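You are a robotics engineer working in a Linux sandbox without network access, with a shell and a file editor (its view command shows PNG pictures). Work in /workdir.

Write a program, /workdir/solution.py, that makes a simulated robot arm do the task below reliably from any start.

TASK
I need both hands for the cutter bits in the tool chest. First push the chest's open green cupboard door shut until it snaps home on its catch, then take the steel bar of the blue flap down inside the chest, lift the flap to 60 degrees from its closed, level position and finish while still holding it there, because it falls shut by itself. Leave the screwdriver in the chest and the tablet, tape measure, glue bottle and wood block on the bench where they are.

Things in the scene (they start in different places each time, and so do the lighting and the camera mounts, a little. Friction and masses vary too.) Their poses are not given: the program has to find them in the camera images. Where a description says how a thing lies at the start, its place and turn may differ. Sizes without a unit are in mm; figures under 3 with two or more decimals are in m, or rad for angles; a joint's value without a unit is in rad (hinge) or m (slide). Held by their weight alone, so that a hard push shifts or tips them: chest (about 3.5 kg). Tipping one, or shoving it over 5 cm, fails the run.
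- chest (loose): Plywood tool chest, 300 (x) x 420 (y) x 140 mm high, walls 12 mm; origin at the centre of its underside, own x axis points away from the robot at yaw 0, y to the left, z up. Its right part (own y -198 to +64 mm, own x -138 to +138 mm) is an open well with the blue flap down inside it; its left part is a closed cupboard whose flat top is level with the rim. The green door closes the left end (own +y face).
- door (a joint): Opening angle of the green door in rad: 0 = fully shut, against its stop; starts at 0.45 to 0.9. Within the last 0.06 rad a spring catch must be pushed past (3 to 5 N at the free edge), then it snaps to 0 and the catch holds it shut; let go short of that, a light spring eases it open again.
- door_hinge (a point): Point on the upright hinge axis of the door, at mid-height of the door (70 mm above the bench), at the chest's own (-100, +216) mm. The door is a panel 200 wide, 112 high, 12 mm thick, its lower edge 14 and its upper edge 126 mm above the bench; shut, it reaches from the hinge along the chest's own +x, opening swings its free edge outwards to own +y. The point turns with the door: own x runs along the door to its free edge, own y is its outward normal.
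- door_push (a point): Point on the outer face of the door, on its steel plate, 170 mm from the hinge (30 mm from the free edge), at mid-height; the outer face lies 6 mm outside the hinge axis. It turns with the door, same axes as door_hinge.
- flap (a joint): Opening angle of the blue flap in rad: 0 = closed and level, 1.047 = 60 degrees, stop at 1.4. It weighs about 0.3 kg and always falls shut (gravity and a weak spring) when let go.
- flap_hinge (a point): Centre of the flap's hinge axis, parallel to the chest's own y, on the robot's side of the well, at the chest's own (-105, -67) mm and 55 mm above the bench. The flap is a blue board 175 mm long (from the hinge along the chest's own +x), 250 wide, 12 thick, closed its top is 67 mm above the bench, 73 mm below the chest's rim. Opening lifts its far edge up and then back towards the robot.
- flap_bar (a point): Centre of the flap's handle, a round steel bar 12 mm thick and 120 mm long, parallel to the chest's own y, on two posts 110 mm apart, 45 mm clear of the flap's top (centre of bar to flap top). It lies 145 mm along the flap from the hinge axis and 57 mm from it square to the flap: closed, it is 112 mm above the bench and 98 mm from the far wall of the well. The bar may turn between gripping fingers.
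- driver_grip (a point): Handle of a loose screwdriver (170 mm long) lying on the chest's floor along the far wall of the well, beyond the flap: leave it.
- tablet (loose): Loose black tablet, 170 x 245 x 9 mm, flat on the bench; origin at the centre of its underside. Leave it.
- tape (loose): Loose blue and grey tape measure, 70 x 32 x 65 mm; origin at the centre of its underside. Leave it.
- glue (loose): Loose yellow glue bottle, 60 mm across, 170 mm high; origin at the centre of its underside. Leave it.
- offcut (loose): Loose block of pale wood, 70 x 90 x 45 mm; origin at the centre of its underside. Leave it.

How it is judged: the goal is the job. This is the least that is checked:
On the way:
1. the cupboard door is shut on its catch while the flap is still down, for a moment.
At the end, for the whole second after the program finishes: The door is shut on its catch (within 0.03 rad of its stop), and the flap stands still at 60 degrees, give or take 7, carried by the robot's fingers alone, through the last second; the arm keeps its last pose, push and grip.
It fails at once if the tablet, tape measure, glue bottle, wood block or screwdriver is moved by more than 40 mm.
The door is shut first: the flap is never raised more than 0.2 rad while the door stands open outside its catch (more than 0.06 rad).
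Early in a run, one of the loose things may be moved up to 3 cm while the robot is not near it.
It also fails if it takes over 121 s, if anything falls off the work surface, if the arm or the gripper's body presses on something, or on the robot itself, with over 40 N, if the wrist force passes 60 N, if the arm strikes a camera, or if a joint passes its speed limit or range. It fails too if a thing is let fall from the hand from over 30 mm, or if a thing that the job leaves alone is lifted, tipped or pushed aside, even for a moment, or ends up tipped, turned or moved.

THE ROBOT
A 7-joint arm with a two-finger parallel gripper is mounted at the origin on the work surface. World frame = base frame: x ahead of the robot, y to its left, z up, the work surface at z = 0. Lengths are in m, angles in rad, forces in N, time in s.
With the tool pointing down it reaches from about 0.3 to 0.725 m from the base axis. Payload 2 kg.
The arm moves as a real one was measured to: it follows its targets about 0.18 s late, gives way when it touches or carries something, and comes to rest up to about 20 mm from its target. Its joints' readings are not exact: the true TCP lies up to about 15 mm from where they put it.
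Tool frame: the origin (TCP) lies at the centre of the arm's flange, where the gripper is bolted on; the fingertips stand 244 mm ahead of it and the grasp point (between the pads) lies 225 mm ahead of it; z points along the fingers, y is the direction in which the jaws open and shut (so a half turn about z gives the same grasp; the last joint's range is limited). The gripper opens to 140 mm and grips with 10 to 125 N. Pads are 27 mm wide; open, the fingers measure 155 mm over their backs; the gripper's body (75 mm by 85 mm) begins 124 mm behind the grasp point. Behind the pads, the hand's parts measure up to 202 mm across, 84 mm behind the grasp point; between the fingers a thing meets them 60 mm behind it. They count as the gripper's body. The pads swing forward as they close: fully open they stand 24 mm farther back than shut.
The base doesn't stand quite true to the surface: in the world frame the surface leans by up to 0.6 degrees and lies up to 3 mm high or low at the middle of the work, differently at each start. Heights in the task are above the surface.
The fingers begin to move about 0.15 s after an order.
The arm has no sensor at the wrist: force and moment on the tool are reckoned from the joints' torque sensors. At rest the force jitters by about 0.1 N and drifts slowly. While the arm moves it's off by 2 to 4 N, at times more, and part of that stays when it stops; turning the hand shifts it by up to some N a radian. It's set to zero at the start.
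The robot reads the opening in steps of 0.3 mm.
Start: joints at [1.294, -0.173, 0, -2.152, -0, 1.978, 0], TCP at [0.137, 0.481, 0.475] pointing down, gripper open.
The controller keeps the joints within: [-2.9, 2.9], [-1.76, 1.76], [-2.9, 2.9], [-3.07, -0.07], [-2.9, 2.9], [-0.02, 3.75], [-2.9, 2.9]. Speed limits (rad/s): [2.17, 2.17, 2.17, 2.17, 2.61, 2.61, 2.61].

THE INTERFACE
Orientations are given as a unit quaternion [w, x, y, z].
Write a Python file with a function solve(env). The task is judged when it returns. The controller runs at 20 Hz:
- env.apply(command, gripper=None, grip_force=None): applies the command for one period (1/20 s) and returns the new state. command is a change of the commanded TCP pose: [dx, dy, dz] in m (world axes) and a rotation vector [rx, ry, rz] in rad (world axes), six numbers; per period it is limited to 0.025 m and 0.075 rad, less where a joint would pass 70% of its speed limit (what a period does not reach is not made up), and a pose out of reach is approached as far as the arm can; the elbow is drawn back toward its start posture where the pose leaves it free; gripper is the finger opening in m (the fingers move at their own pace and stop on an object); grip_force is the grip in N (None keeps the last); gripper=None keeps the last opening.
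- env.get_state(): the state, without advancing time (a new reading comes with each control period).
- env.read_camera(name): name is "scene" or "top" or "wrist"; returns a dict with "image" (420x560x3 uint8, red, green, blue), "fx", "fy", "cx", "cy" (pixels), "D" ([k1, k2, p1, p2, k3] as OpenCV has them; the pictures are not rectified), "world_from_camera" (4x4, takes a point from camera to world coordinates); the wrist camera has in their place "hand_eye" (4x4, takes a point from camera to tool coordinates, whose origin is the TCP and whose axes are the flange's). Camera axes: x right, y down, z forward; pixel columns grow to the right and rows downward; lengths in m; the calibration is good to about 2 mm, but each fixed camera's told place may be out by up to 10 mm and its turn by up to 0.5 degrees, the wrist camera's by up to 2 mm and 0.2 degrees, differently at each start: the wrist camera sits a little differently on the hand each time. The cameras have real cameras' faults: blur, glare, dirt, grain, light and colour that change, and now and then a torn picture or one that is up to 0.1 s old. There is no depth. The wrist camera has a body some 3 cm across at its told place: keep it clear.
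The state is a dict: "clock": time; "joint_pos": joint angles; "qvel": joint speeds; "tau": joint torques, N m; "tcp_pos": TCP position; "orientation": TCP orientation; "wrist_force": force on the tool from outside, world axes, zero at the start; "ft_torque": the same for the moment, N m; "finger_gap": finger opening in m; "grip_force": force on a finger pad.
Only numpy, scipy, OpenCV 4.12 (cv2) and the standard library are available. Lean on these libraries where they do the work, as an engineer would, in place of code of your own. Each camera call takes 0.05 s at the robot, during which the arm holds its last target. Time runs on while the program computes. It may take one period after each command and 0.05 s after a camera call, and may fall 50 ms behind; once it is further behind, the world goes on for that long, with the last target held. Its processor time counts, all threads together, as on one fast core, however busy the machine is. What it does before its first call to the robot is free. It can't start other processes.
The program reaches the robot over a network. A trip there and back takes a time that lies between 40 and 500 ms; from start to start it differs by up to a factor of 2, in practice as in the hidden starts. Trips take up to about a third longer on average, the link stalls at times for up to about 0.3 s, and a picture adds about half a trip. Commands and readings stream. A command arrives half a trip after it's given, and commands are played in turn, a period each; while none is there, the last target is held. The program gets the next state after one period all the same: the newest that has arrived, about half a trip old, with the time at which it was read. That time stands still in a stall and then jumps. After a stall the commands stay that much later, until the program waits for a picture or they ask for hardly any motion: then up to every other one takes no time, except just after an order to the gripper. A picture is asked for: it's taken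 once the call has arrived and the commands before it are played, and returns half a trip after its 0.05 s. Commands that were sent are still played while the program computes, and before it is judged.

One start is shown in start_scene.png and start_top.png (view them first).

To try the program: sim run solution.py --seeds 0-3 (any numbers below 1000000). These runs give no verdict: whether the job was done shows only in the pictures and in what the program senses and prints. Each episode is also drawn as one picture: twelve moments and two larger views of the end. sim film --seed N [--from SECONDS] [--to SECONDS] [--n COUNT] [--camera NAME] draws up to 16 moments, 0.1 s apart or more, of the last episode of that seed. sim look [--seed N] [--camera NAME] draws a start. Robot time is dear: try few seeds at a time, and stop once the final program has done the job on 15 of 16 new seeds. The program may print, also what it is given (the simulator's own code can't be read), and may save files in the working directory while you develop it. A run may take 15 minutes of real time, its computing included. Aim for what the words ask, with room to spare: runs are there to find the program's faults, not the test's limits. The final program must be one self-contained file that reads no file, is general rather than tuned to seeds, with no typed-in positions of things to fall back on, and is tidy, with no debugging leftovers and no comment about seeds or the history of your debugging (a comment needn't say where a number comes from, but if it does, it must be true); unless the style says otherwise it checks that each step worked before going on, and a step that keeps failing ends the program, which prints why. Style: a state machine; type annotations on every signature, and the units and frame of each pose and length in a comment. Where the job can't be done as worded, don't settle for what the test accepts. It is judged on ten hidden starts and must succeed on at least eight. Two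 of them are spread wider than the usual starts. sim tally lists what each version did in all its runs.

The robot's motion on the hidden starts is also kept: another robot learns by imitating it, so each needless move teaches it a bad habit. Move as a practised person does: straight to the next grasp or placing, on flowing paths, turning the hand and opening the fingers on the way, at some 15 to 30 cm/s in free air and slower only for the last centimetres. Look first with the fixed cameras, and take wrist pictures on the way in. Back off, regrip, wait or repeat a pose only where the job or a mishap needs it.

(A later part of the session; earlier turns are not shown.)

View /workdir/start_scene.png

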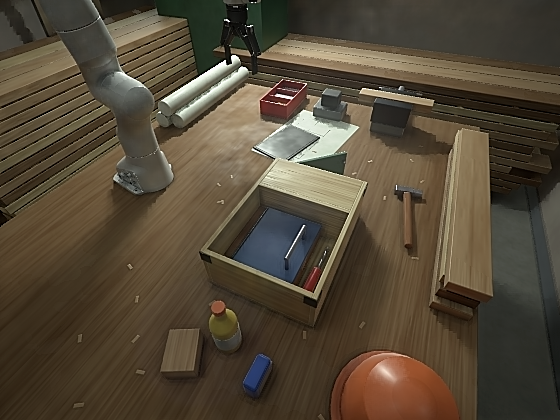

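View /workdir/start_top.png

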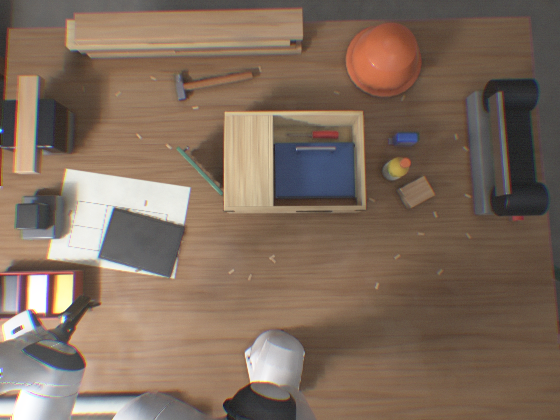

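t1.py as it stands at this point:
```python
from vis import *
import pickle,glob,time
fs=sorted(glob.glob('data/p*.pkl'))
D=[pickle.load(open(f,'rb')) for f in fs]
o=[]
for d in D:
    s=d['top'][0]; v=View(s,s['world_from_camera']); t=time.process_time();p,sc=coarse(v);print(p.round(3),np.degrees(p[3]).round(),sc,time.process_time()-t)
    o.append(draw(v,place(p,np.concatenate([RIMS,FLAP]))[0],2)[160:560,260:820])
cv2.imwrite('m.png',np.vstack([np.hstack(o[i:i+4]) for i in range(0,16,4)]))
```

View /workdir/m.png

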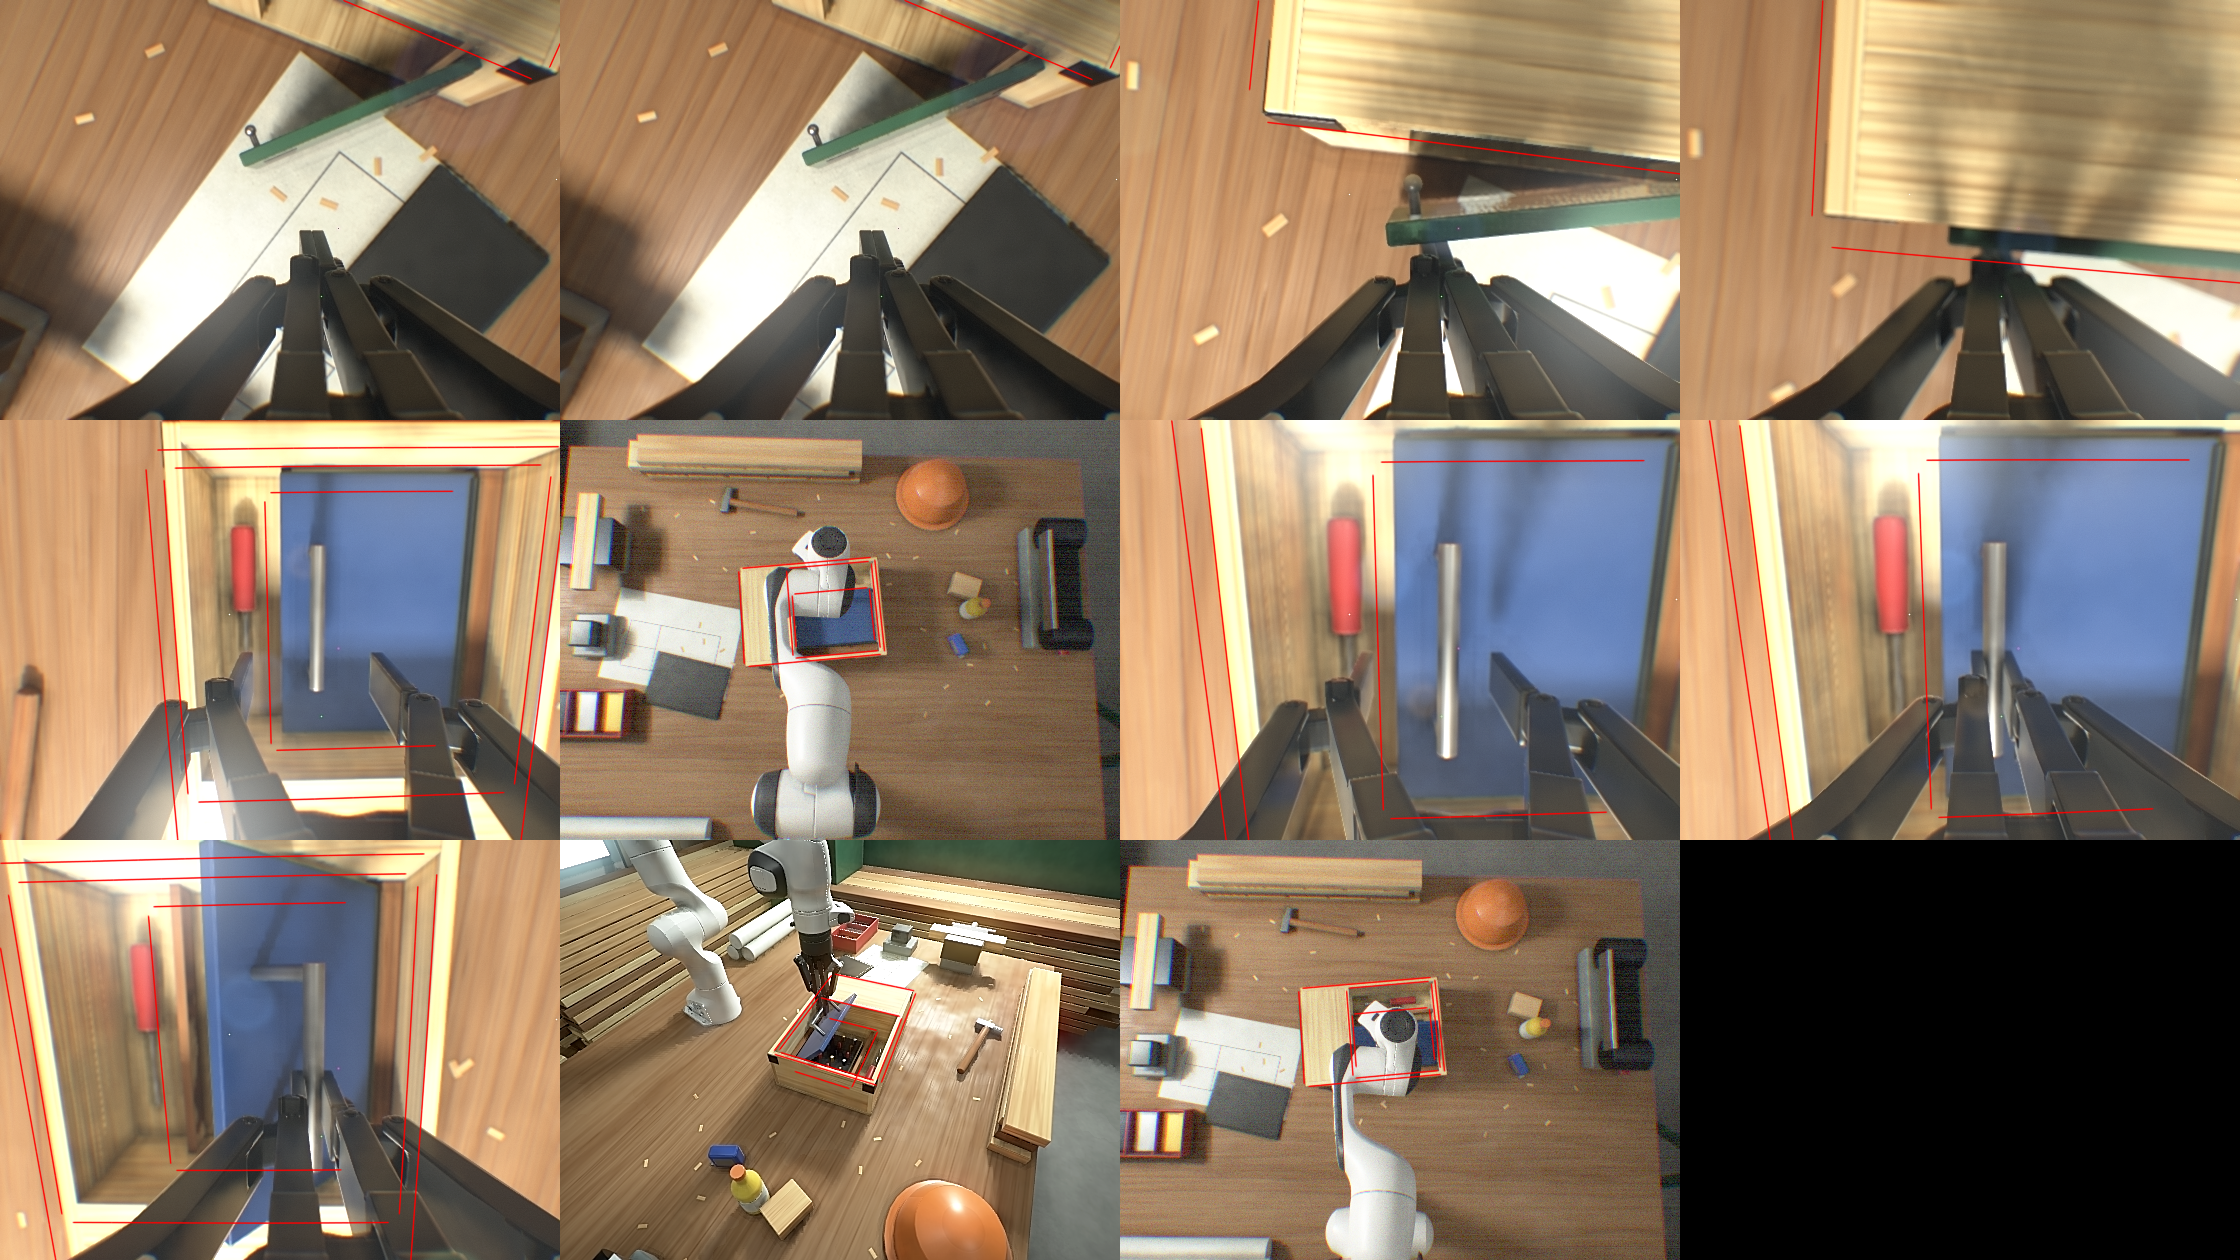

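```bash
cd /workdir; cat > solution.py <<'E'
"""Shut the tool chest's door on its catch, then hold its flap open at 60 degrees.

The chest is found by fitting its edges to the camera pictures: first roughly with the
fixed cameras, then relative to the hand with the wrist camera. A state machine does the
job and checks every step.

Units: m, rad, N, s; px for pixels. Frames:
  world  the robot's base frame.
  chest  origin at the centre of the chest's underside, x away from the robot, z up.
  door   origin on the bench below the hinge, x to the free edge, y the outward normal.
  flap   origin at the centre of the hinge, x along the flap, y as the chest's.
  hand   the tool's axes, with the origin at the grasp point between the pads.
"""
from __future__ import annotations

from collections import Counter, deque
from collections.abc import Callable, Iterator, Sequence
from enum import Enum, auto
from itertools import product
from typing import Any, NamedTuple

import cv2
import numpy as np
from scipy.interpolate import BPoly, BSpline
from scipy.optimize import least_squares
from scipy.spatial.transform import Rotation

Array = np.ndarray

# ---- The chest (m, chest frame unless noted) ----
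RIM_HEIGHT = 0.140
OUTLINE = (-0.150, 0.150, -0.210, 0.210)        # x min, x max, y min, y max
WELL = (-0.138, 0.138, -0.198, 0.064)           # likewise
DOOR_HINGE = np.array([-0.100, 0.216, 0.0])
DOOR_OUTLINE = (0.0, 0.200, -0.006, 0.006)      # door frame
DOOR_TOP = 0.126                                # above the bench
DOOR_PUSH = np.array([0.168, 0.006, 0.070])     # door frame, on the steel plate
FLAP_HINGE = np.array([-0.105, -0.067, 0.055])
FLAP_OUTLINE = (0.0, 0.175, -0.125, 0.125)      # flap frame
FLAP_THICKNESS = 0.012
BAR = np.array([0.145, 0.0, 0.057])             # flap frame
BAR_RADIUS = 0.006
BAR_HALF_LENGTH = 0.060
FLAP_GOAL = np.radians(60.0)

# ---- The robot ----
PERIOD = 0.05                                   # s
GRASP_POINT = np.array([0.0, 0.0, 0.225])       # m, tool frame
PUSH_TIP = np.array([-0.0135, 0.0, 0.019])      # m, hand frame: edge of the shut fingertips
HAND_DOWN = Rotation.from_matrix([[0, 1, 0], [1, 0, 0], [0, 0, -1]])  # jaws along chest x
EASY_REACH = 0.67                               # m, flange from the base axis
STEP_LIMITS = (0.023, 0.07)                     # m and rad per period
LAG_LEAD = 0.12                                 # s by which commands lead the path
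STEER_GAIN = 1.0                                # 1/s, on the distance from the path
FREE_SPEED = 0.32                               # m/s, peak
NEAR_SPEED = 0.22                               # m/s, peak, in and on the chest
BUMP_FORCE = 14.0                               # N that stop a move

# ---- The plan ----
DOOR_VIEW = np.array([-0.010, 0.345, 0.270])    # m, chest frame: grasp point for the picture
DOOR_LEAN = np.radians(13.0)                    # the hand leans away, so only its tips touch
DOOR_CLEARANCE = 0.042                          # m behind the open door when coming down
PUSH_PRELOAD = 0.008                            # m past the shut door where the creep begins
PUSH_DEPTH = 0.045                              # m past it at most: the soft arm gives way
PUSH_SPEED = 0.020                              # m/s through the catch
PUSH_FORCE = 8.5                                # N: over the catch's, under what slides the chest
DOOR_SHUT = 0.025                               # rad
TRAVEL_HEIGHT = 0.225                           # m, chest frame: grasp point over the chest
BAR_OPENING = 0.070                             # m between the pads
BAR_DEPTH = 0.004                               # m by which the grasp point passes the bar
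GRIP_FORCE = 30.0                               # N
LIFT_EXCESS = np.radians(4.0)                   # the soft arm stops about this far short
FLAP_TOLERANCE = np.radians(3.0)
MIN_SUPPORT = 0.5                               # share of the model's edges a fit must find
MAX_TRIES = 4


# ======================================================================================
# Model of the chest
# ======================================================================================

def about_z(angle: float) -> Array:
    """Matrix of a turn about z."""
    c, s = np.cos(angle), np.sin(angle)
    return np.array([[c, -s, 0.0], [s, c, 0.0], [0.0, 0.0, 1.0]])


class Chest(NamedTuple):
    """Place of the chest (m, world), its yaw and its two joint angles (rad)."""

    x: float
    y: float
    z: float
    yaw: float
    door: float = 0.0
    flap: float = 0.0

    @property
    def axes(self) -> Array:
        """The chest's axes in the world frame, as columns."""
        return about_z(self.yaw)

    def body_point(self, points: Array) -> Array:
        """Chest frame to world (m)."""
        return points @ self.axes.T + self[:3]

    def door_point(self, points: Array) -> Array:
        """Door frame to world (m)."""
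        return self.body_point(points @ about_z(self.door).T + DOOR_HINGE)

    def flap_point(self, points: Array) -> Array:
        """Flap frame to world (m)."""
        c, s = np.cos(self.flap), np.sin(self.flap)
        return self.body_point(points @ np.array([[c, 0, s], [0, 1, 0], [-s, 0, c]]) + FLAP_HINGE)

    def local(self, points: Array) -> Array:
        """World to chest frame (m)."""
        return (points - self[:3]) @ self.axes


def rectangle(bounds: Sequence[float], z: float) -> Array:
    """Sides (4, 2, 3) of a level rectangle (m): low y, high x, high y, low x."""
    x0, x1, y0, y1 = bounds
    corners = np.array([[x0, y0, z], [x1, y0, z], [x1, y1, z], [x0, y1, z]])
    return np.stack([corners, np.roll(corners, -1, axis=0)], axis=1)


def chop(lines: Array, length: float = 0.025) -> Array:
    """Cut lines (n, 2, 3) into pieces of about the given length (m)."""
    pieces = []
    for a, b in lines:
        count = max(1, round(np.linalg.norm(b - a) / length))
        points = a + np.linspace(0.03, 0.97, count + 1)[:, None] * (b - a)
        pieces.append(np.stack([points[:-1], points[1:]], axis=1))
    return np.concatenate(pieces)


RIM_EDGES = chop(np.concatenate([rectangle(OUTLINE, RIM_HEIGHT), rectangle(WELL, RIM_HEIGHT)]))
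DOOR_EDGES = chop(rectangle(DOOR_OUTLINE, DOOR_TOP))
FLAP_EDGES = chop(rectangle(FLAP_OUTLINE, FLAP_THICKNESS)[:3])
FLAP_UNDER_EDGE = chop(rectangle(FLAP_OUTLINE, 0.0)[1:2])
BAR_AXIS = chop(np.array([[BAR - [0, BAR_HALF_LENGTH, 0], BAR + [0, BAR_HALF_LENGTH, 0]]]))

Model = Callable[[Chest], Array]  # gives edge pieces (n, 2, 3), m, world


def rim_model(chest: Chest) -> Array:
    return chest.body_point(RIM_EDGES)


def door_model(chest: Chest) -> Array:
    return np.concatenate([rim_model(chest), chest.door_point(DOOR_EDGES)])


def flap_model(chest: Chest) -> Array:
    """Rim, flap, and the bar's outline as it is seen from above."""
    bar, side = chest.flap_point(BAR_AXIS), BAR_RADIUS * chest.axes[:, 0]
    return np.concatenate([rim_model(chest), chest.flap_point(FLAP_EDGES), bar - side, bar + side])


def raised_flap_model(chest: Chest) -> Array:
    return np.concatenate([flap_model(chest), chest.flap_point(FLAP_UNDER_EDGE)])


def within(points: Array, bounds: Sequence[float]) -> Array:
    """Whether points lie over a rectangle given in their own frame (m)."""
    x, y = points[..., 0], points[..., 1]
    return (bounds[0] < x) & (x < bounds[1]) & (bounds[2] < y) & (y < bounds[3])


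def in_sight(chest: Chest, points: Array, eye: Array) -> Array:
    """Which points (m, world) the chest's top does not hide from an eye above it."""
    points, eye = chest.local(points), chest.local(eye)
    depth = RIM_HEIGHT - points[..., 2:]
    crossing = points + (eye - points) * depth / (eye[2] - points[..., 2:])
    clear = np.where(within(points, OUTLINE), within(crossing, WELL), ~within(crossing, OUTLINE))
    return clear | (depth[..., 0] < 1e-4)


# ======================================================================================
# Vision
# ======================================================================================

class View:
    """A picture with its camera's pose (4x4, camera to world, m)."""

    def __init__(self, shot: dict[str, Any], world_from_camera: Array) -> None:
        self.image = cv2.GaussianBlur(shot["image"].astype(np.float32), (0, 0), 0.8)
        self.usable = np.ones(self.image.shape[:2], np.float32)
        self.focal = np.array([shot["fx"], shot["fy"]])     # px
        self.centre = np.array([shot["cx"], shot["cy"]])    # px
        self.radial = np.asarray(shot["D"])[[0, 1, 4]]
        self.axes, self.eye = world_from_camera[:3, :3], world_from_camera[:3, 3]

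    def project(self, points: Array) -> Array:
        """World points (m) to px. The distortion is held fixed beyond the picture's corners."""
        seen = (points - self.eye) @ self.axes
        rays = seen[..., :2] / np.maximum(seen[..., 2:], 0.02)
        r2 = np.minimum((rays ** 2).sum(axis=-1, keepdims=True), 1.2)
        k1, k2, k3 = self.radial
        return rays * (1 + r2 * (k1 + r2 * (k2 + r2 * k3))) * self.focal + self.centre

    def at_height(self, pixel: Array, z: float) -> Array:
        """The world point (m) at height z that a pixel of a fixed camera shows."""
        ray = self.axes @ np.append((pixel - self.centre) / self.focal, 1.0)
        return self.eye + ray * (z - self.eye[2]) / ray[2]

    def mask(self, points: Array) -> None:
        """Ignore what lies behind the hull of these world points (m)."""
        hull = cv2.convexHull(self.project(points).astype(np.int32))
        cv2.fillConvexPoly(self.usable, hull, 0.0)


def sample(layer: Array, pixels: Array) -> Array:
    """Values of an image at pixels (..., n, 2); zero outside it."""
    grid = pixels.reshape(-1, pixels.shape[-2], 2).astype(np.float32)
    values = cv2.remap(layer, grid, None, cv2.INTER_LINEAR)
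    return values.reshape(pixels.shape[:-1] + layer.shape[2:])


def normals(ends: Array) -> Array:
    """Unit normals of line pieces (n, 2, 2) in the picture."""
    along = ends[:, 1] - ends[:, 0]
    return along[:, ::-1] * [1, -1] / (np.linalg.norm(along, axis=1, keepdims=True) + 1e-9)


def edge_field(view: View, blur: float) -> Array:
    """Edge normals as double-angle vectors, whose length saturates at 1 on clear edges."""
    image = cv2.GaussianBlur(view.image, (0, 0), blur)
    gx, gy = (cv2.Sobel(image, cv2.CV_32F, *d, scale=blur / 8) for d in ((1, 0), (0, 1)))
    xx, yy, xy = (cv2.transform(p, np.ones((1, 3))) for p in (gx * gx, gy * gy, gx * gy))
    return cv2.merge([xx - yy, 2 * xy]) * (view.usable / (xx + yy + 250.0))[..., None]


def search(view: View, model: Model, guesses: Sequence[Chest],
           span: float, step: float, blur: float) -> list[Chest]:
    """Slide each guess over the bench by up to span (m); best matches first."""
    field = edge_field(view, blur)
    offsets = np.arange(-span, span + step / 2, step)
    shifts = np.array(list(product(offsets, offsets)), np.float32)  # m, world x and y
    ranked = []
    for guess in guesses:
        pieces = model(guess)
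        pieces = pieces[in_sight(guess, pieces.mean(axis=1), view.eye)]
        middles = pieces.mean(axis=1)
        pixels = view.project(middles)
        slopes = np.stack([view.project(middles + step * axis) - pixels for axis in np.eye(3)[:2]])
        moved = (shifts / step) @ slopes.reshape(2, -1) + pixels.ravel()
        nx, ny = normals(view.project(pieces)).T
        wanted = np.stack([nx * nx - ny * ny, 2 * nx * ny], axis=1)
        scores = sample(field, moved.reshape(len(shifts), -1, 2)).reshape(len(shifts), -1) @ wanted.ravel()
        dx, dy = shifts[scores.argmax()]
        ranked.append((scores.max(), guess._replace(x=guess.x + dx, y=guess.y + dy)))
    return [chest for _, chest in sorted(ranked, reverse=True)]


class Matches(NamedTuple):
    """Picture edges found beside a model's visible pieces."""

    index: Array     # of the pieces
    pixel: Array     # px, on the edge
    normal: Array
    offset: Array    # px from the piece
    contrast: Array  # grey levels across 2 px


def match_edges(view: View, model: Model, chest: Chest, radius: int) -> Matches:
    """Look for the clearest edge within radius (px) across each visible piece."""
    pieces = model(chest)
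    ends = view.project(pieces)
    shown = (sample(view.usable, ends) > 0.99).all(axis=1)
    index = np.flatnonzero(shown & in_sight(chest, pieces.mean(axis=1), view.eye))
    if index.size < 8:
        raise StepFailed("the chest is not in the picture")
    ends = ends[index]
    normal = normals(ends)
    across = np.arange(-radius - 2, radius + 3)
    along = ends[:, :1] + np.linspace(0, 1, 10)[:, None] * (ends[:, 1:] - ends[:, :1])
    grid = along[:, None] + across[:, None, None] * normal[:, None, None]
    profile = sample(view.image, grid).mean(axis=2)
    valid = sample(view.usable, grid).min(axis=2) > 0.99
    contrast = np.linalg.norm(profile[:, 2:] - profile[:, :-2], axis=2) * (valid[:, 2:] & valid[:, :-2])
    before, middle, after = contrast[:, :-2], contrast[:, 1:-1], contrast[:, 2:]
    peaks = middle * (middle >= before) * (middle >= after)
    best = (peaks * np.exp(-0.5 * (across[2:-2] / radius) ** 2)).argmax(axis=1)
    a, b, c, peak = (v[np.arange(len(best)), best] for v in (before, middle, after, peaks))
    offset = best - radius + np.clip(0.5 * (c - a) / np.maximum(2 * b - a - c, 1e-6), -0.5, 0.5)
    pixel = view.project(pieces[index].mean(axis=1)) + offset[:, None] * normal
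    return Matches(index, pixel, normal, offset, peak)


def refine(view: View, model: Model, guess: Chest, leeway: Chest,
           radii: Sequence[int]) -> tuple[Chest, float]:
    """Fit the model to the picture's edges; gives the chest and the share of edges found.

    leeway holds the standard deviation of each field of the guess; zero keeps it fixed.
    """
    def chest_at(change: Array) -> Chest:
        return Chest(*(np.array(guess) + change * leeway))

    def residuals(change: Array, found: Matches) -> Array:
        pixels = view.project(model(chest_at(change))[found.index].mean(axis=1))
        misses = ((pixels - found.pixel) * found.normal).sum(axis=1)
        return np.append(misses * found.contrast / (found.contrast + 12.0), change)

    change = np.zeros(len(guess))
    for radius in radii:
        found = match_edges(view, model, chest_at(change), radius)
        change = least_squares(residuals, change, args=(found,), loss="cauchy",
                               f_scale=radius / 4, max_nfev=6).x
    found = match_edges(view, model, chest_at(change), radii[-1])
    support = np.mean((np.abs(found.offset) < radii[-1] / 2) & (found.contrast > 8.0))
    return chest_at(change), float(support)


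def find_door_angle(view: View, chest: Chest) -> float:
    """The door angle (rad) at which the door's top is greenest against what lies beside it."""
    red, green, blue = cv2.split(view.image)
    greenness = (green - red) / (red + green + blue + 30.0) * view.usable
    along = np.linspace(0.04, 0.19, 16)
    strips = np.array([[[x, y, DOOR_TOP] for x in along] for y in (0.002, -0.018, 0.018)])  # m, door frame
    angles = np.arange(0.0, 1.3, 0.01)
    points = np.array([chest._replace(door=angle).door_point(strips) for angle in angles])
    top, inner, outer = sample(greenness, view.project(points)).mean(axis=2).T
    return float(angles[np.argmax(top - 0.5 * (inner + outer))])


def find_from_above(view: View) -> tuple[Chest, float]:
    """Find the chest in the top camera's picture, starting from the largest blue patch."""
    red, green, blue = cv2.split(cv2.GaussianBlur(view.image, (0, 0), 2.0))
    is_blue = ((blue - red) / (red + green + blue + 30.0) > 0.06).astype(np.uint8)
    is_blue = cv2.morphologyEx(is_blue, cv2.MORPH_OPEN, np.ones((7, 7), np.uint8))
    count, _, stats, centres = cv2.connectedComponentsWithStats(is_blue)
    if count < 2:
        raise StepFailed("the blue flap is not in the top picture")
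    middle = FLAP_HINGE + [FLAP_OUTLINE[1] / 2, 0.0, FLAP_THICKNESS]  # m, chest frame
    seen = view.at_height(centres[1 + stats[1:, cv2.CC_STAT_AREA].argmax()], middle[2])
    guesses = [Chest(*(seen - about_z(yaw) @ middle), yaw) for yaw in np.radians(np.arange(-66, 67, 2))]
    best = search(view, flap_model, guesses, span=0.05, step=0.005, blur=1.3)[0]
    chest, support = refine(view, flap_model, best, Chest(0.01, 0.01, 0.003, 0.03), (3, 2))
    return chest._replace(door=find_door_angle(view, chest)), support


def find_from_wrist(view: View, model: Model, guesses: Sequence[Chest],
                    leeway: Chest, span: float) -> tuple[Chest, float]:
    """Find the chest in a wrist picture, within span (m) of one of the guesses."""
    likely = search(view, model, guesses, span, step=0.004, blur=3.0)[:2]
    return max((refine(view, model, chest, leeway, (8, 4)) for chest in likely), key=lambda fit: fit[1])


def variants(chest: Chest, **changes: Sequence[float]) -> list[Chest]:
    """The chest with every combination of the given changes to its fields (m, rad)."""
    return [chest._replace(**{name: getattr(chest, name) + change for name, change in zip(changes, combination)})
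            for combination in product(*changes.values())]


def hand_parts(gap: float) -> Iterator[Array]:
    """Point sets (m, hand frame) whose hulls cover the hand in the wrist picture."""
    def slab(x: float, ys: Sequence[float], z: float) -> list[tuple[float, float, float]]:
        return list(product((-x, x), ys, (z,)))

    for side in (-1.0, 1.0):
        pad = side * (gap / 2 + np.array([-0.003, 0.011]))
        knuckle = side * (gap / 2 + np.array([-0.003, 0.036]))
        root = side * np.array([0.0, 0.066 + gap / 4])
        yield np.array(slab(0.016, pad, 0.021) + slab(0.016, pad, -0.050))
        yield np.array(slab(0.019, knuckle, -0.045) + slab(0.022, root, -0.120))
    yield np.array(slab(0.020, (-0.045, 0.045), -0.115) + slab(0.040, (-0.045, 0.045), -0.150))


# ======================================================================================
# Motion
# ======================================================================================

class Pose(NamedTuple):
    """The grasp point (m, world) and the hand's orientation (hand to world)."""

    point: Array
    turn: Rotation


def limited(vector: Array, limit: float) -> Array:
    return vector * min(1.0, limit / (np.linalg.norm(vector) + 1e-12))


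def smooth_path(corners: Sequence[Array]) -> tuple[Array, Array]:
    """Points (m) along a curve that rounds the corners, and the distance (m) to each."""
    degree = min(2, len(corners) - 1)
    knots = np.pad(np.linspace(0, 1, len(corners) - degree + 1), degree, mode="edge")
    points = BSpline(knots, np.array(corners), degree)(np.linspace(0, 1, 400))
    return points, np.append(0.0, np.linalg.norm(np.diff(points, axis=0), axis=1).cumsum())


class Arm:
    """Streams smooth moves of the grasp point and takes the pictures."""

    def __init__(self, env: Any) -> None:
        self.env = env
        self.state = env.get_state()
        self.target = self.pose        # what the controller has been told
        self.trim = np.zeros(3)        # m, world: added to every aim, against sag and friction
        self.forces = deque([self.state["wrist_force"]], maxlen=3)

    @property
    def pose(self) -> Pose:
        """The newest measured pose."""
        turn = Rotation.from_quat(np.roll(self.state["orientation"], -1))
        return Pose(self.state["tcp_pos"] + turn.apply(GRASP_POINT), turn)

    @property
    def aim(self) -> Array:
        """Where the grasp point is meant to be (m, world)."""
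        return self.target.point - self.trim

    @property
    def force(self) -> Array:
        """The force on the hand (N, world), averaged over the last readings."""
        return np.mean(self.forces, axis=0)

    def step(self, aim: Array, turn: Rotation, gripper: float | None = None) -> None:
        """Command one period toward aim (m, world); gripper is an opening (m)."""
        flange = self.target.point - self.target.turn.apply(GRASP_POINT)
        swing = limited((turn * self.target.turn.inv()).as_rotvec(), STEP_LIMITS[1])
        turn = Rotation.from_rotvec(swing) * self.target.turn
        shift = limited(aim + self.trim - turn.apply(GRASP_POINT) - flange, STEP_LIMITS[0])
        self.target = Pose(flange + shift + turn.apply(GRASP_POINT), turn)
        self.state = self.env.apply(np.append(shift, swing), gripper=gripper,
                                    grip_force=None if gripper is None else GRIP_FORCE)
        self.forces.append(self.state["wrist_force"])

    def hold(self, done: Callable[[], bool], timeout: float, gripper: float | None = None) -> bool:
        """Keep the target until done() or timeout (s); gives done()."""
        for tick in range(round(timeout / PERIOD)):
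            self.step(self.aim, self.target.turn, None if tick else gripper)
            if done():
                return True
        return False

    def rebase(self) -> None:
        """Plan on from where the resting arm really is."""
        self.trim = limited(self.target.point - self.pose.point, 0.025)

    def move(self, via: Sequence[Array], turn: Rotation | None = None, speed: float = FREE_SPEED,
             end_speed: float = 0.0, gripper: float | None = None, steer: bool = True,
             force_limit: float = BUMP_FORCE) -> bool:
        """Flow past the via points (m, world) to the last one, turning the hand on the way.

        Speeds are in m/s. With steer the arm's drift from the path is trimmed out. Gives
        False if the force changed by more than force_limit (N), which ends the move.
        """
        points, distance = smooth_path([self.aim, *via])
        start_turn, start_force = self.target.turn, self.force
        swing = np.zeros(3) if turn is None else (turn * start_turn.inv()).as_rotvec()
        length = max(distance[-1], 1e-4)
        duration = max(1.78 * length / speed, 2.2 * np.linalg.norm(swing), 0.4)
        times = np.arange(0, np.ceil(duration / PERIOD) + 1) * PERIOD
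        travelled = BPoly.from_derivatives(times[[0, -1]], [[0, 0], [length, end_speed, 0]])(times)
        aims = np.stack([np.interp(travelled, distance, axis) for axis in points.T], axis=1)
        course = np.hstack([aims, np.outer(travelled / length, swing)])
        course += LAG_LEAD * np.gradient(course, PERIOD, axis=0)
        for tick, row in enumerate(course[1:]):
            self.step(row[:3], Rotation.from_rotvec(row[3:]) * start_turn, None if tick else gripper)
            if np.linalg.norm(self.force - start_force) > force_limit:
                return False
            if steer:
                misses = points - self.pose.point
                nearest = np.linalg.norm(misses, axis=1).argmin()
                if nearest > 0:
                    self.trim = limited(self.trim + STEER_GAIN * PERIOD * misses[nearest], 0.025)
        return True

    def look(self, camera: str) -> View:
        """Take a picture; the hand is masked out of a wrist picture."""
        shot = self.env.read_camera(camera)
        self.state = self.env.get_state()
        self.forces.append(self.state["wrist_force"])
        if camera != "wrist":
            return View(shot, np.asarray(shot["world_from_camera"]))
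        pose, world_from_tool = self.pose, np.eye(4)
        world_from_tool[:3, :3], world_from_tool[:3, 3] = pose.turn.as_matrix(), self.state["tcp_pos"]
        view = View(shot, world_from_tool @ shot["hand_eye"])
        for part in hand_parts(self.state["finger_gap"]):
            view.mask(pose.point + pose.turn.apply(part))
        return view


def hand_turn(chest: Chest, points: Sequence[Array], lean: float = 0.0) -> Rotation:
    """The hand pointing down with its jaws along the chest's x and its wrist leaning to the
    chest's +y by lean (rad), tilted outward as far as is needed to reach the points (m, world)."""
    for tilt in np.radians(np.arange(0, 36)):
        turn = Rotation.from_euler("ZYX", [chest.yaw, -tilt, -lean]) * HAND_DOWN
        flanges = np.array(points) - turn.apply(GRASP_POINT)
        if np.linalg.norm(flanges[:, :2], axis=1).max() <= EASY_REACH:
            break
    return turn


# ======================================================================================
# The job
# ======================================================================================

class State(Enum):
    SURVEY = auto()
    GO_TO_DOOR = auto()
    SEE_DOOR = auto()
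    PUSH_DOOR = auto()
    CHECK_DOOR = auto()
    GO_TO_BAR = auto()
    SEE_BAR = auto()
    GRASP_BAR = auto()
    LIFT_FLAP = auto()
    CHECK_FLAP = auto()
    DONE = auto()


class StepFailed(Exception):
    """A step did not work; the job goes on at resume, or else tries the same step again."""

    def __init__(self, reason: str, resume: State | None = None) -> None:
        super().__init__(reason)
        self.resume = resume


class Job:
    """The state machine: one method per state, which returns the next state."""

    def __init__(self, env: Any) -> None:
        self.arm = Arm(env)
        self.chest: Chest
        self.failures: Counter[State] = Counter()

    def run(self) -> None:
        state = State.SURVEY
        while state is not State.DONE:
            try:
                state = getattr(self, state.name.lower())()
            except StepFailed as failure:
                self.failures[state] += 1
                if self.failures[state] >= MAX_TRIES:
                    print(f"Giving up: {state.name} failed {MAX_TRIES} times: {failure}")
                    return
                print(f"{state.name}: {failure}; trying again")
                state = failure.resume or state
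        print(f"Done: door at {self.chest.door:.3f} rad, flap held at {np.degrees(self.chest.flap):.1f} degrees")

    def accept(self, chest: Chest, support: float) -> None:
        """Take over a fit if enough of the picture agrees with it."""
        if support < MIN_SUPPORT:
            raise StepFailed(f"only {support:.0%} of the chest's edges found in the picture")
        self.chest = chest

    def survey(self) -> State:
        self.accept(*find_from_above(self.arm.look("top")))
        return State.GO_TO_DOOR

    def push_point(self, angle: float, clearance: float = 0.0) -> Array:
        """The point (m, world) that lies clearance (m) outside the plate of the door at angle."""
        return self.chest._replace(door=angle).door_point(DOOR_PUSH + [0.0, clearance, 0.0])

    def go_to_door(self) -> State:
        spot = self.chest.body_point(DOOR_VIEW)
        via = [spot]
        if self.chest.local(self.arm.aim)[2] < RIM_HEIGHT + 0.05:
            via.insert(0, np.append(self.arm.aim[:2], spot[2]))
        if not self.arm.move(via, hand_turn(self.chest, [spot], DOOR_LEAN), gripper=0.0):
            raise StepFailed("bumped into something on the way to the door")
        return State.SEE_DOOR

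    def see_door(self) -> State:
        view = self.arm.look("wrist")
        guesses = variants(self.chest, z=(-0.016, -0.008, 0.0, 0.008, 0.016), yaw=(-0.025, 0.0, 0.025))
        leeway = Chest(0.01, 0.01, 0.01, 0.03, door=0.05)
        self.accept(*find_from_wrist(view, door_model, guesses, leeway, span=0.056))
        self.arm.rebase()
        return State.PUSH_DOOR

    def push_door(self) -> State:
        """Come down behind the door, sweep it round, and ease it through the catch."""
        arm, chest = self.arm, self.chest
        outward = chest.axes[:, 1]
        tips = [self.push_point(0.0, -PUSH_PRELOAD)]
        if chest.local(arm.aim)[2] > RIM_HEIGHT:
            behind = self.push_point(chest.door, DOOR_CLEARANCE)
            arc = np.linspace(chest.door, 0.0, 2 + int(chest.door / 0.25))[:-1]
            tips = [behind + [0.0, 0.0, 0.11], behind, *map(self.push_point, arc), *tips]
        turn = hand_turn(chest, tips, DOOR_LEAN)
        free = arm.move([tip - turn.apply(PUSH_TIP) for tip in tips], turn, end_speed=PUSH_SPEED)

        extra = self.failures[State.CHECK_DOOR]
        for _ in range(round(free * (PUSH_DEPTH - PUSH_PRELOAD) / PUSH_SPEED / PERIOD)):
            ajar = (arm.pose.point + arm.pose.turn.apply(PUSH_TIP) - self.push_point(0.0)) @ outward  # m
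            if ajar < 0.003 - 0.003 * extra or arm.force @ outward > PUSH_FORCE + 1.5 * extra:
                break
            arm.step(arm.aim - PUSH_SPEED * PERIOD * outward, turn)
        arm.move([arm.pose.point + 0.012 * outward], steer=False, force_limit=np.inf)
        if not free:
            raise StepFailed("met something before the door was shut", State.GO_TO_DOOR)
        return State.CHECK_DOOR

    def check_door(self) -> State:
        view = self.arm.look("wrist")
        guesses = variants(self.chest._replace(door=0.0), door=np.arange(0.0, 0.31, 0.03))
        leeway = Chest(0.01, 0.01, 0.003, 0.03, door=0.05)
        self.accept(*find_from_wrist(view, door_model, guesses, leeway, span=0.036))
        if self.chest.door > DOOR_SHUT:
            raise StepFailed(f"the door is still {self.chest.door:.2f} rad open", State.PUSH_DOOR)
        return State.GO_TO_BAR

    def go_to_bar(self) -> State:
        self.chest = self.chest._replace(flap=0.0)
        height = self.chest.z + TRAVEL_HEIGHT
        spot = np.append(self.chest.flap_point(BAR)[:2], height)
        rise = np.append((self.arm.aim + 0.01 * self.chest.axes[:, 1])[:2], height + 0.01)
        if not self.arm.move([rise, (rise + spot) / 2, spot], hand_turn(self.chest, [spot]), gripper=BAR_OPENING):
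            raise StepFailed("bumped into something on the way to the bar")
        return State.SEE_BAR

    def see_bar(self) -> State:
        view = self.arm.look("wrist")
        guesses = variants(self.chest, z=(-0.012, -0.006, 0.0, 0.006, 0.012), yaw=(-0.025, 0.0, 0.025))
        self.accept(*find_from_wrist(view, flap_model, guesses, Chest(0.01, 0.01, 0.01, 0.03), span=0.04))
        self.arm.rebase()
        return State.GRASP_BAR

    def holding_bar(self) -> bool:
        state = self.arm.state
        return abs(state["finger_gap"] - 2 * BAR_RADIUS) < 0.006 and state["grip_force"] > GRIP_FORCE / 2

    def grasp_bar(self) -> State:
        arm = self.arm
        goal = self.chest.flap_point(BAR) - [0.0, 0.0, BAR_DEPTH]
        arrived = (arm.move([goal + [0.0, 0.0, 0.05], goal], hand_turn(self.chest, [goal]), NEAR_SPEED)
                   and arm.hold(lambda: np.linalg.norm(arm.pose.point - goal) < 0.020, timeout=1.5))
        if not arrived:
            raise StepFailed("the hand did not get down to the bar", State.GO_TO_BAR)
        if not arm.hold(self.holding_bar, timeout=2.0, gripper=0.0):
            raise StepFailed("the fingers missed the bar", State.GO_TO_BAR)
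        return State.LIFT_FLAP

    def swing_flap(self, start: Array, angle: float) -> bool:
        """Carry the bar on its arc by angle (rad), with the grasp point at start (m, world)."""
        angles = self.chest.flap + np.linspace(0.0, angle, 9)
        arc = np.array([self.chest._replace(flap=a).flap_point(BAR) for a in angles])
        free = self.arm.move(list(start + arc[1:] - arc[0]), speed=NEAR_SPEED, steer=False, force_limit=20.0)
        self.arm.hold(lambda: False, timeout=0.5)
        return free

    def lift_flap(self) -> State:
        free = self.swing_flap(self.arm.pose.point, FLAP_GOAL + LIFT_EXCESS)
        self.chest = self.chest._replace(flap=FLAP_GOAL)
        return State.CHECK_FLAP

    def check_flap(self) -> State:
        view = self.arm.look("wrist")
        if not self.holding_bar():
            raise StepFailed("the bar slipped out of the fingers", State.GO_TO_BAR)
        guesses = variants(self.chest, flap=np.radians(np.arange(-14, 15, 1.5)))
        leeway = Chest(0.01, 0.01, 0.005, 0.03, flap=0.05)
        self.accept(*find_from_wrist(view, raised_flap_model, guesses, leeway, span=0.02))
        error = FLAP_GOAL - self.chest.flap
        if abs(error) > FLAP_TOLERANCE:
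            self.swing_flap(self.arm.aim, error)
            reason = f"the flap stood at {np.degrees(self.chest.flap):.1f} degrees"
            self.chest = self.chest._replace(flap=FLAP_GOAL)
            raise StepFailed(reason)
        return State.DONE


def solve(env: Any) -> None:
    cv2.setNumThreads(1)
    Job(env).run()
E
cat > rec.py <<'E'

# ---- recorder (development only)
import pickle as _pk, os as _os, time as _tm
_solve=solve
def solve(env):
    cv2.setNumThreads(1)
    log=[];pics=[];cur={'s':''}
    job=Job(env);arm=job.arm
    ostep=arm.step
    def step(*a,**k):
        ostep(*a,**k); log.append((cur['s'],arm.target.point,arm.target.turn.as_quat(),arm.trim.copy(),arm.state,tuple(getattr(job,'chest',()))))
    arm.step=step
    class E:
        apply=staticmethod(env.apply); get_state=staticmethod(env.get_state)
        @staticmethod
        def read_camera(n):
            s=env.read_camera(n); pics.append(dict(step=cur['s'],name=n,shot=s,state=env.get_state(),prior=tuple(getattr(job,'chest',())),i=len(log))); cur['t']=_tm.process_time(); return s
    arm.env=E
    oacc=job.accept
    def acc(c,sup,*a,**k):
        pics[-1]['fit']=tuple(c);pics[-1]['sup']=sup
        print(f"{cur['s']:10s} t={arm.state['clock']:.1f} {np.round(np.array(c[:3])*1e3,1)} yaw {np.degrees(c.yaw):.1f} door {c.door:.3f} flap {np.degrees(c.flap):.1f} sup {sup:.2f} cpu {_tm.process_time()-cur['t']:.2f}")
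        return oacc(c,sup,*a,**k)
    job.accept=acc
    for st in State:
        n=st.name.lower()
        if hasattr(job,n):
            def w(f=getattr(job,n),n=n):
                cur['s']=n; return f()
            setattr(job,n,w)
    try:
        job.run(); cur['s']='after'
        E.read_camera('scene'); E.read_camera('top')
    finally:
        f=f'/workdir/data/r_{int(_tm.time())%100000}_{_os.getpid()}.pkl'; _pk.dump(dict(log=log,pics=pics),open(f,'wb')); print(f)
E
cat > dev.py <<'E'
import solution as S, numpy as np, cv2, pickle, glob
from solution import *
cv2.setNumThreads(1)
np.set_printoptions(precision=1,suppress=True,linewidth=200)
def mkview(p):
    class E:
        get_state=staticmethod(lambda:p['state']); read_camera=staticmethod(lambda n:p['shot'])
    return Arm(E).look(p['name'])
def draw(v,model,c,k=1):
    im=v.image[:,:,::-1].copy(); im[v.usable<.5]=im[v.usable<.5]*.6+[60,0,60]; im=cv2.resize(im.clip(0,255).astype(np.uint8),None,fx=k,fy=k,interpolation=cv2.INTER_CUBIC)
    P=model(c);P=P[in_sight(c,P.mean(1),v.eye)]
    for a,b in v.project(P):
        b=a+(b-a)*.6
        cv2.line(im,tuple(((a+.5)*k*16-8).astype(int)),tuple(((b+.5)*k*16-8).astype(int)),(0,0,255),1,cv2.LINE_AA,4)
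    return im
def sheet(o,n=4,f='m.png'):
    o=list(o)
    while len(o)%n:o.append(o[0]*0)
    cv2.imwrite(f,np.vstack([np.hstack(o[i:i+n]) for i in range(0,len(o),n)]))
MODELS=dict(survey=lambda c:np.concatenate([flap_model(c),door_model(c)]),see_door=door_model,check_door=door_model,see_bar=flap_model,check_flap=raised_flap_model)
E
cat > t1.py <<'E'
from dev import *
import time
o=[]
for f in sorted(glob.glob('data/p*.pkl')):
    d=pickle.load(open(f,'rb'));s=d['top'][0]; v=View(s,s['world_from_camera']); t=time.process_time();c,sup=find_from_above(v)
    t=time.process_time()-t
    s=d['scene'][0]; v2=View(s,s['world_from_camera']); b=search(v2,flap_model,[c],.04,.003,1.3)[0]; c2,sup2=refine(v2,flap_model,b,Chest(.01,.01,.003,.03),(3,2))
    print(np.array(c[:3])*1e3,f'{np.degrees(c.yaw):.1f} {c.door:.2f} sup {sup:.2f} {t:.2f}', (np.array(c2[:4])-c[:4])*1e3,round(sup2,2),find_door_angle(v2,c2))
    o.append(draw(v,MODELS['survey'],c,2)[160:560,220:780])
sheet(o)
E
python3 t1.py
```

View /workdir/m.png

```text
[551.8 -46.   -6.9] 8.9 0.69 sup 0.90 0.31 [ 12.3 -18.4   6.7   2.7] 0.85 0.28
[550.2 -26.4   8.2] -20.6 0.67 sup 0.86 0.30 [-6.4 -6.   8.2  2.1] 0.94 0.58
[541.  -91.7  -4.4] 1.7 0.45 sup 0.84 0.29 [ 2.1 -3.2  3.4 11.4] 0.99 0.38
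[559.   36.5  -3.7] 5.2 0.83 sup 0.90 0.28 [-0.2  0.2 12.8 10.6] 0.96 0.76
[ 527.3 -123.4    3.7] -19.9 0.76 sup 0.81 0.27 [ -2.7   9.7 -12.2   5.5] 0.96 0.0
[525.1  44.7   9.3] 6.6 0.75 sup 0.87 0.25 [-11.3   1.6  -8.1   4.9] 0.9 0.76
[572.9 -10.9   2.3] 3.2 0.83 sup 0.86 0.27 [2.9 5.  3.3 0.1] 0.93 0.75
[512.7 -20.4   1.5] 5.2 0.80 sup 0.83 0.16 [-2.4  5.   1.4 -5. ] 0.89 0.73
[533.9  45.    3.2] 20.0 0.48 sup 0.84 0.16 [  7.1   5.8 -13.8  -0.8] 0.94 1.1300000000000001
[600.4  -7.6  -0.2] 23.6 0.45 sup 0.81 0.17 [-15.    0.5   2.9   2.7] 0.91 0.35000000000000003
[ 567.7 -135.6   -0.3] -20.6 0.62 sup 0.75 0.17 [6.1 4.6 5.7 2.5] 0.96 0.54
[572.1   4.1   0. ] 6.0 0.85 sup 0.85 0.18 [  0.7  -1.8 -10.8   2.9] 0.85 0.75
[532.7  85.2  -1.2] 6.1 0.86 sup 0.87 0.27 [ 3.4 -1.2 -6.9  0.8] 0.94 0.75
[589.8 -61.    7.7] -16.2 0.84 sup 0.86 0.28 [-10.7  -5.   -8.2  -0.1] 0.98 0.78
[559.4  14.8   3. ] 23.4 0.65 sup 0.83 0.29 [-1.4 -2.4 -0.2 -4.9] 0.92 0.55
[592.7  12.   -1.1] 3.5 0.64 sup 0.86 0.28 [  6.3 -12.9   4.9  -0.1] 0.76 0.6
```

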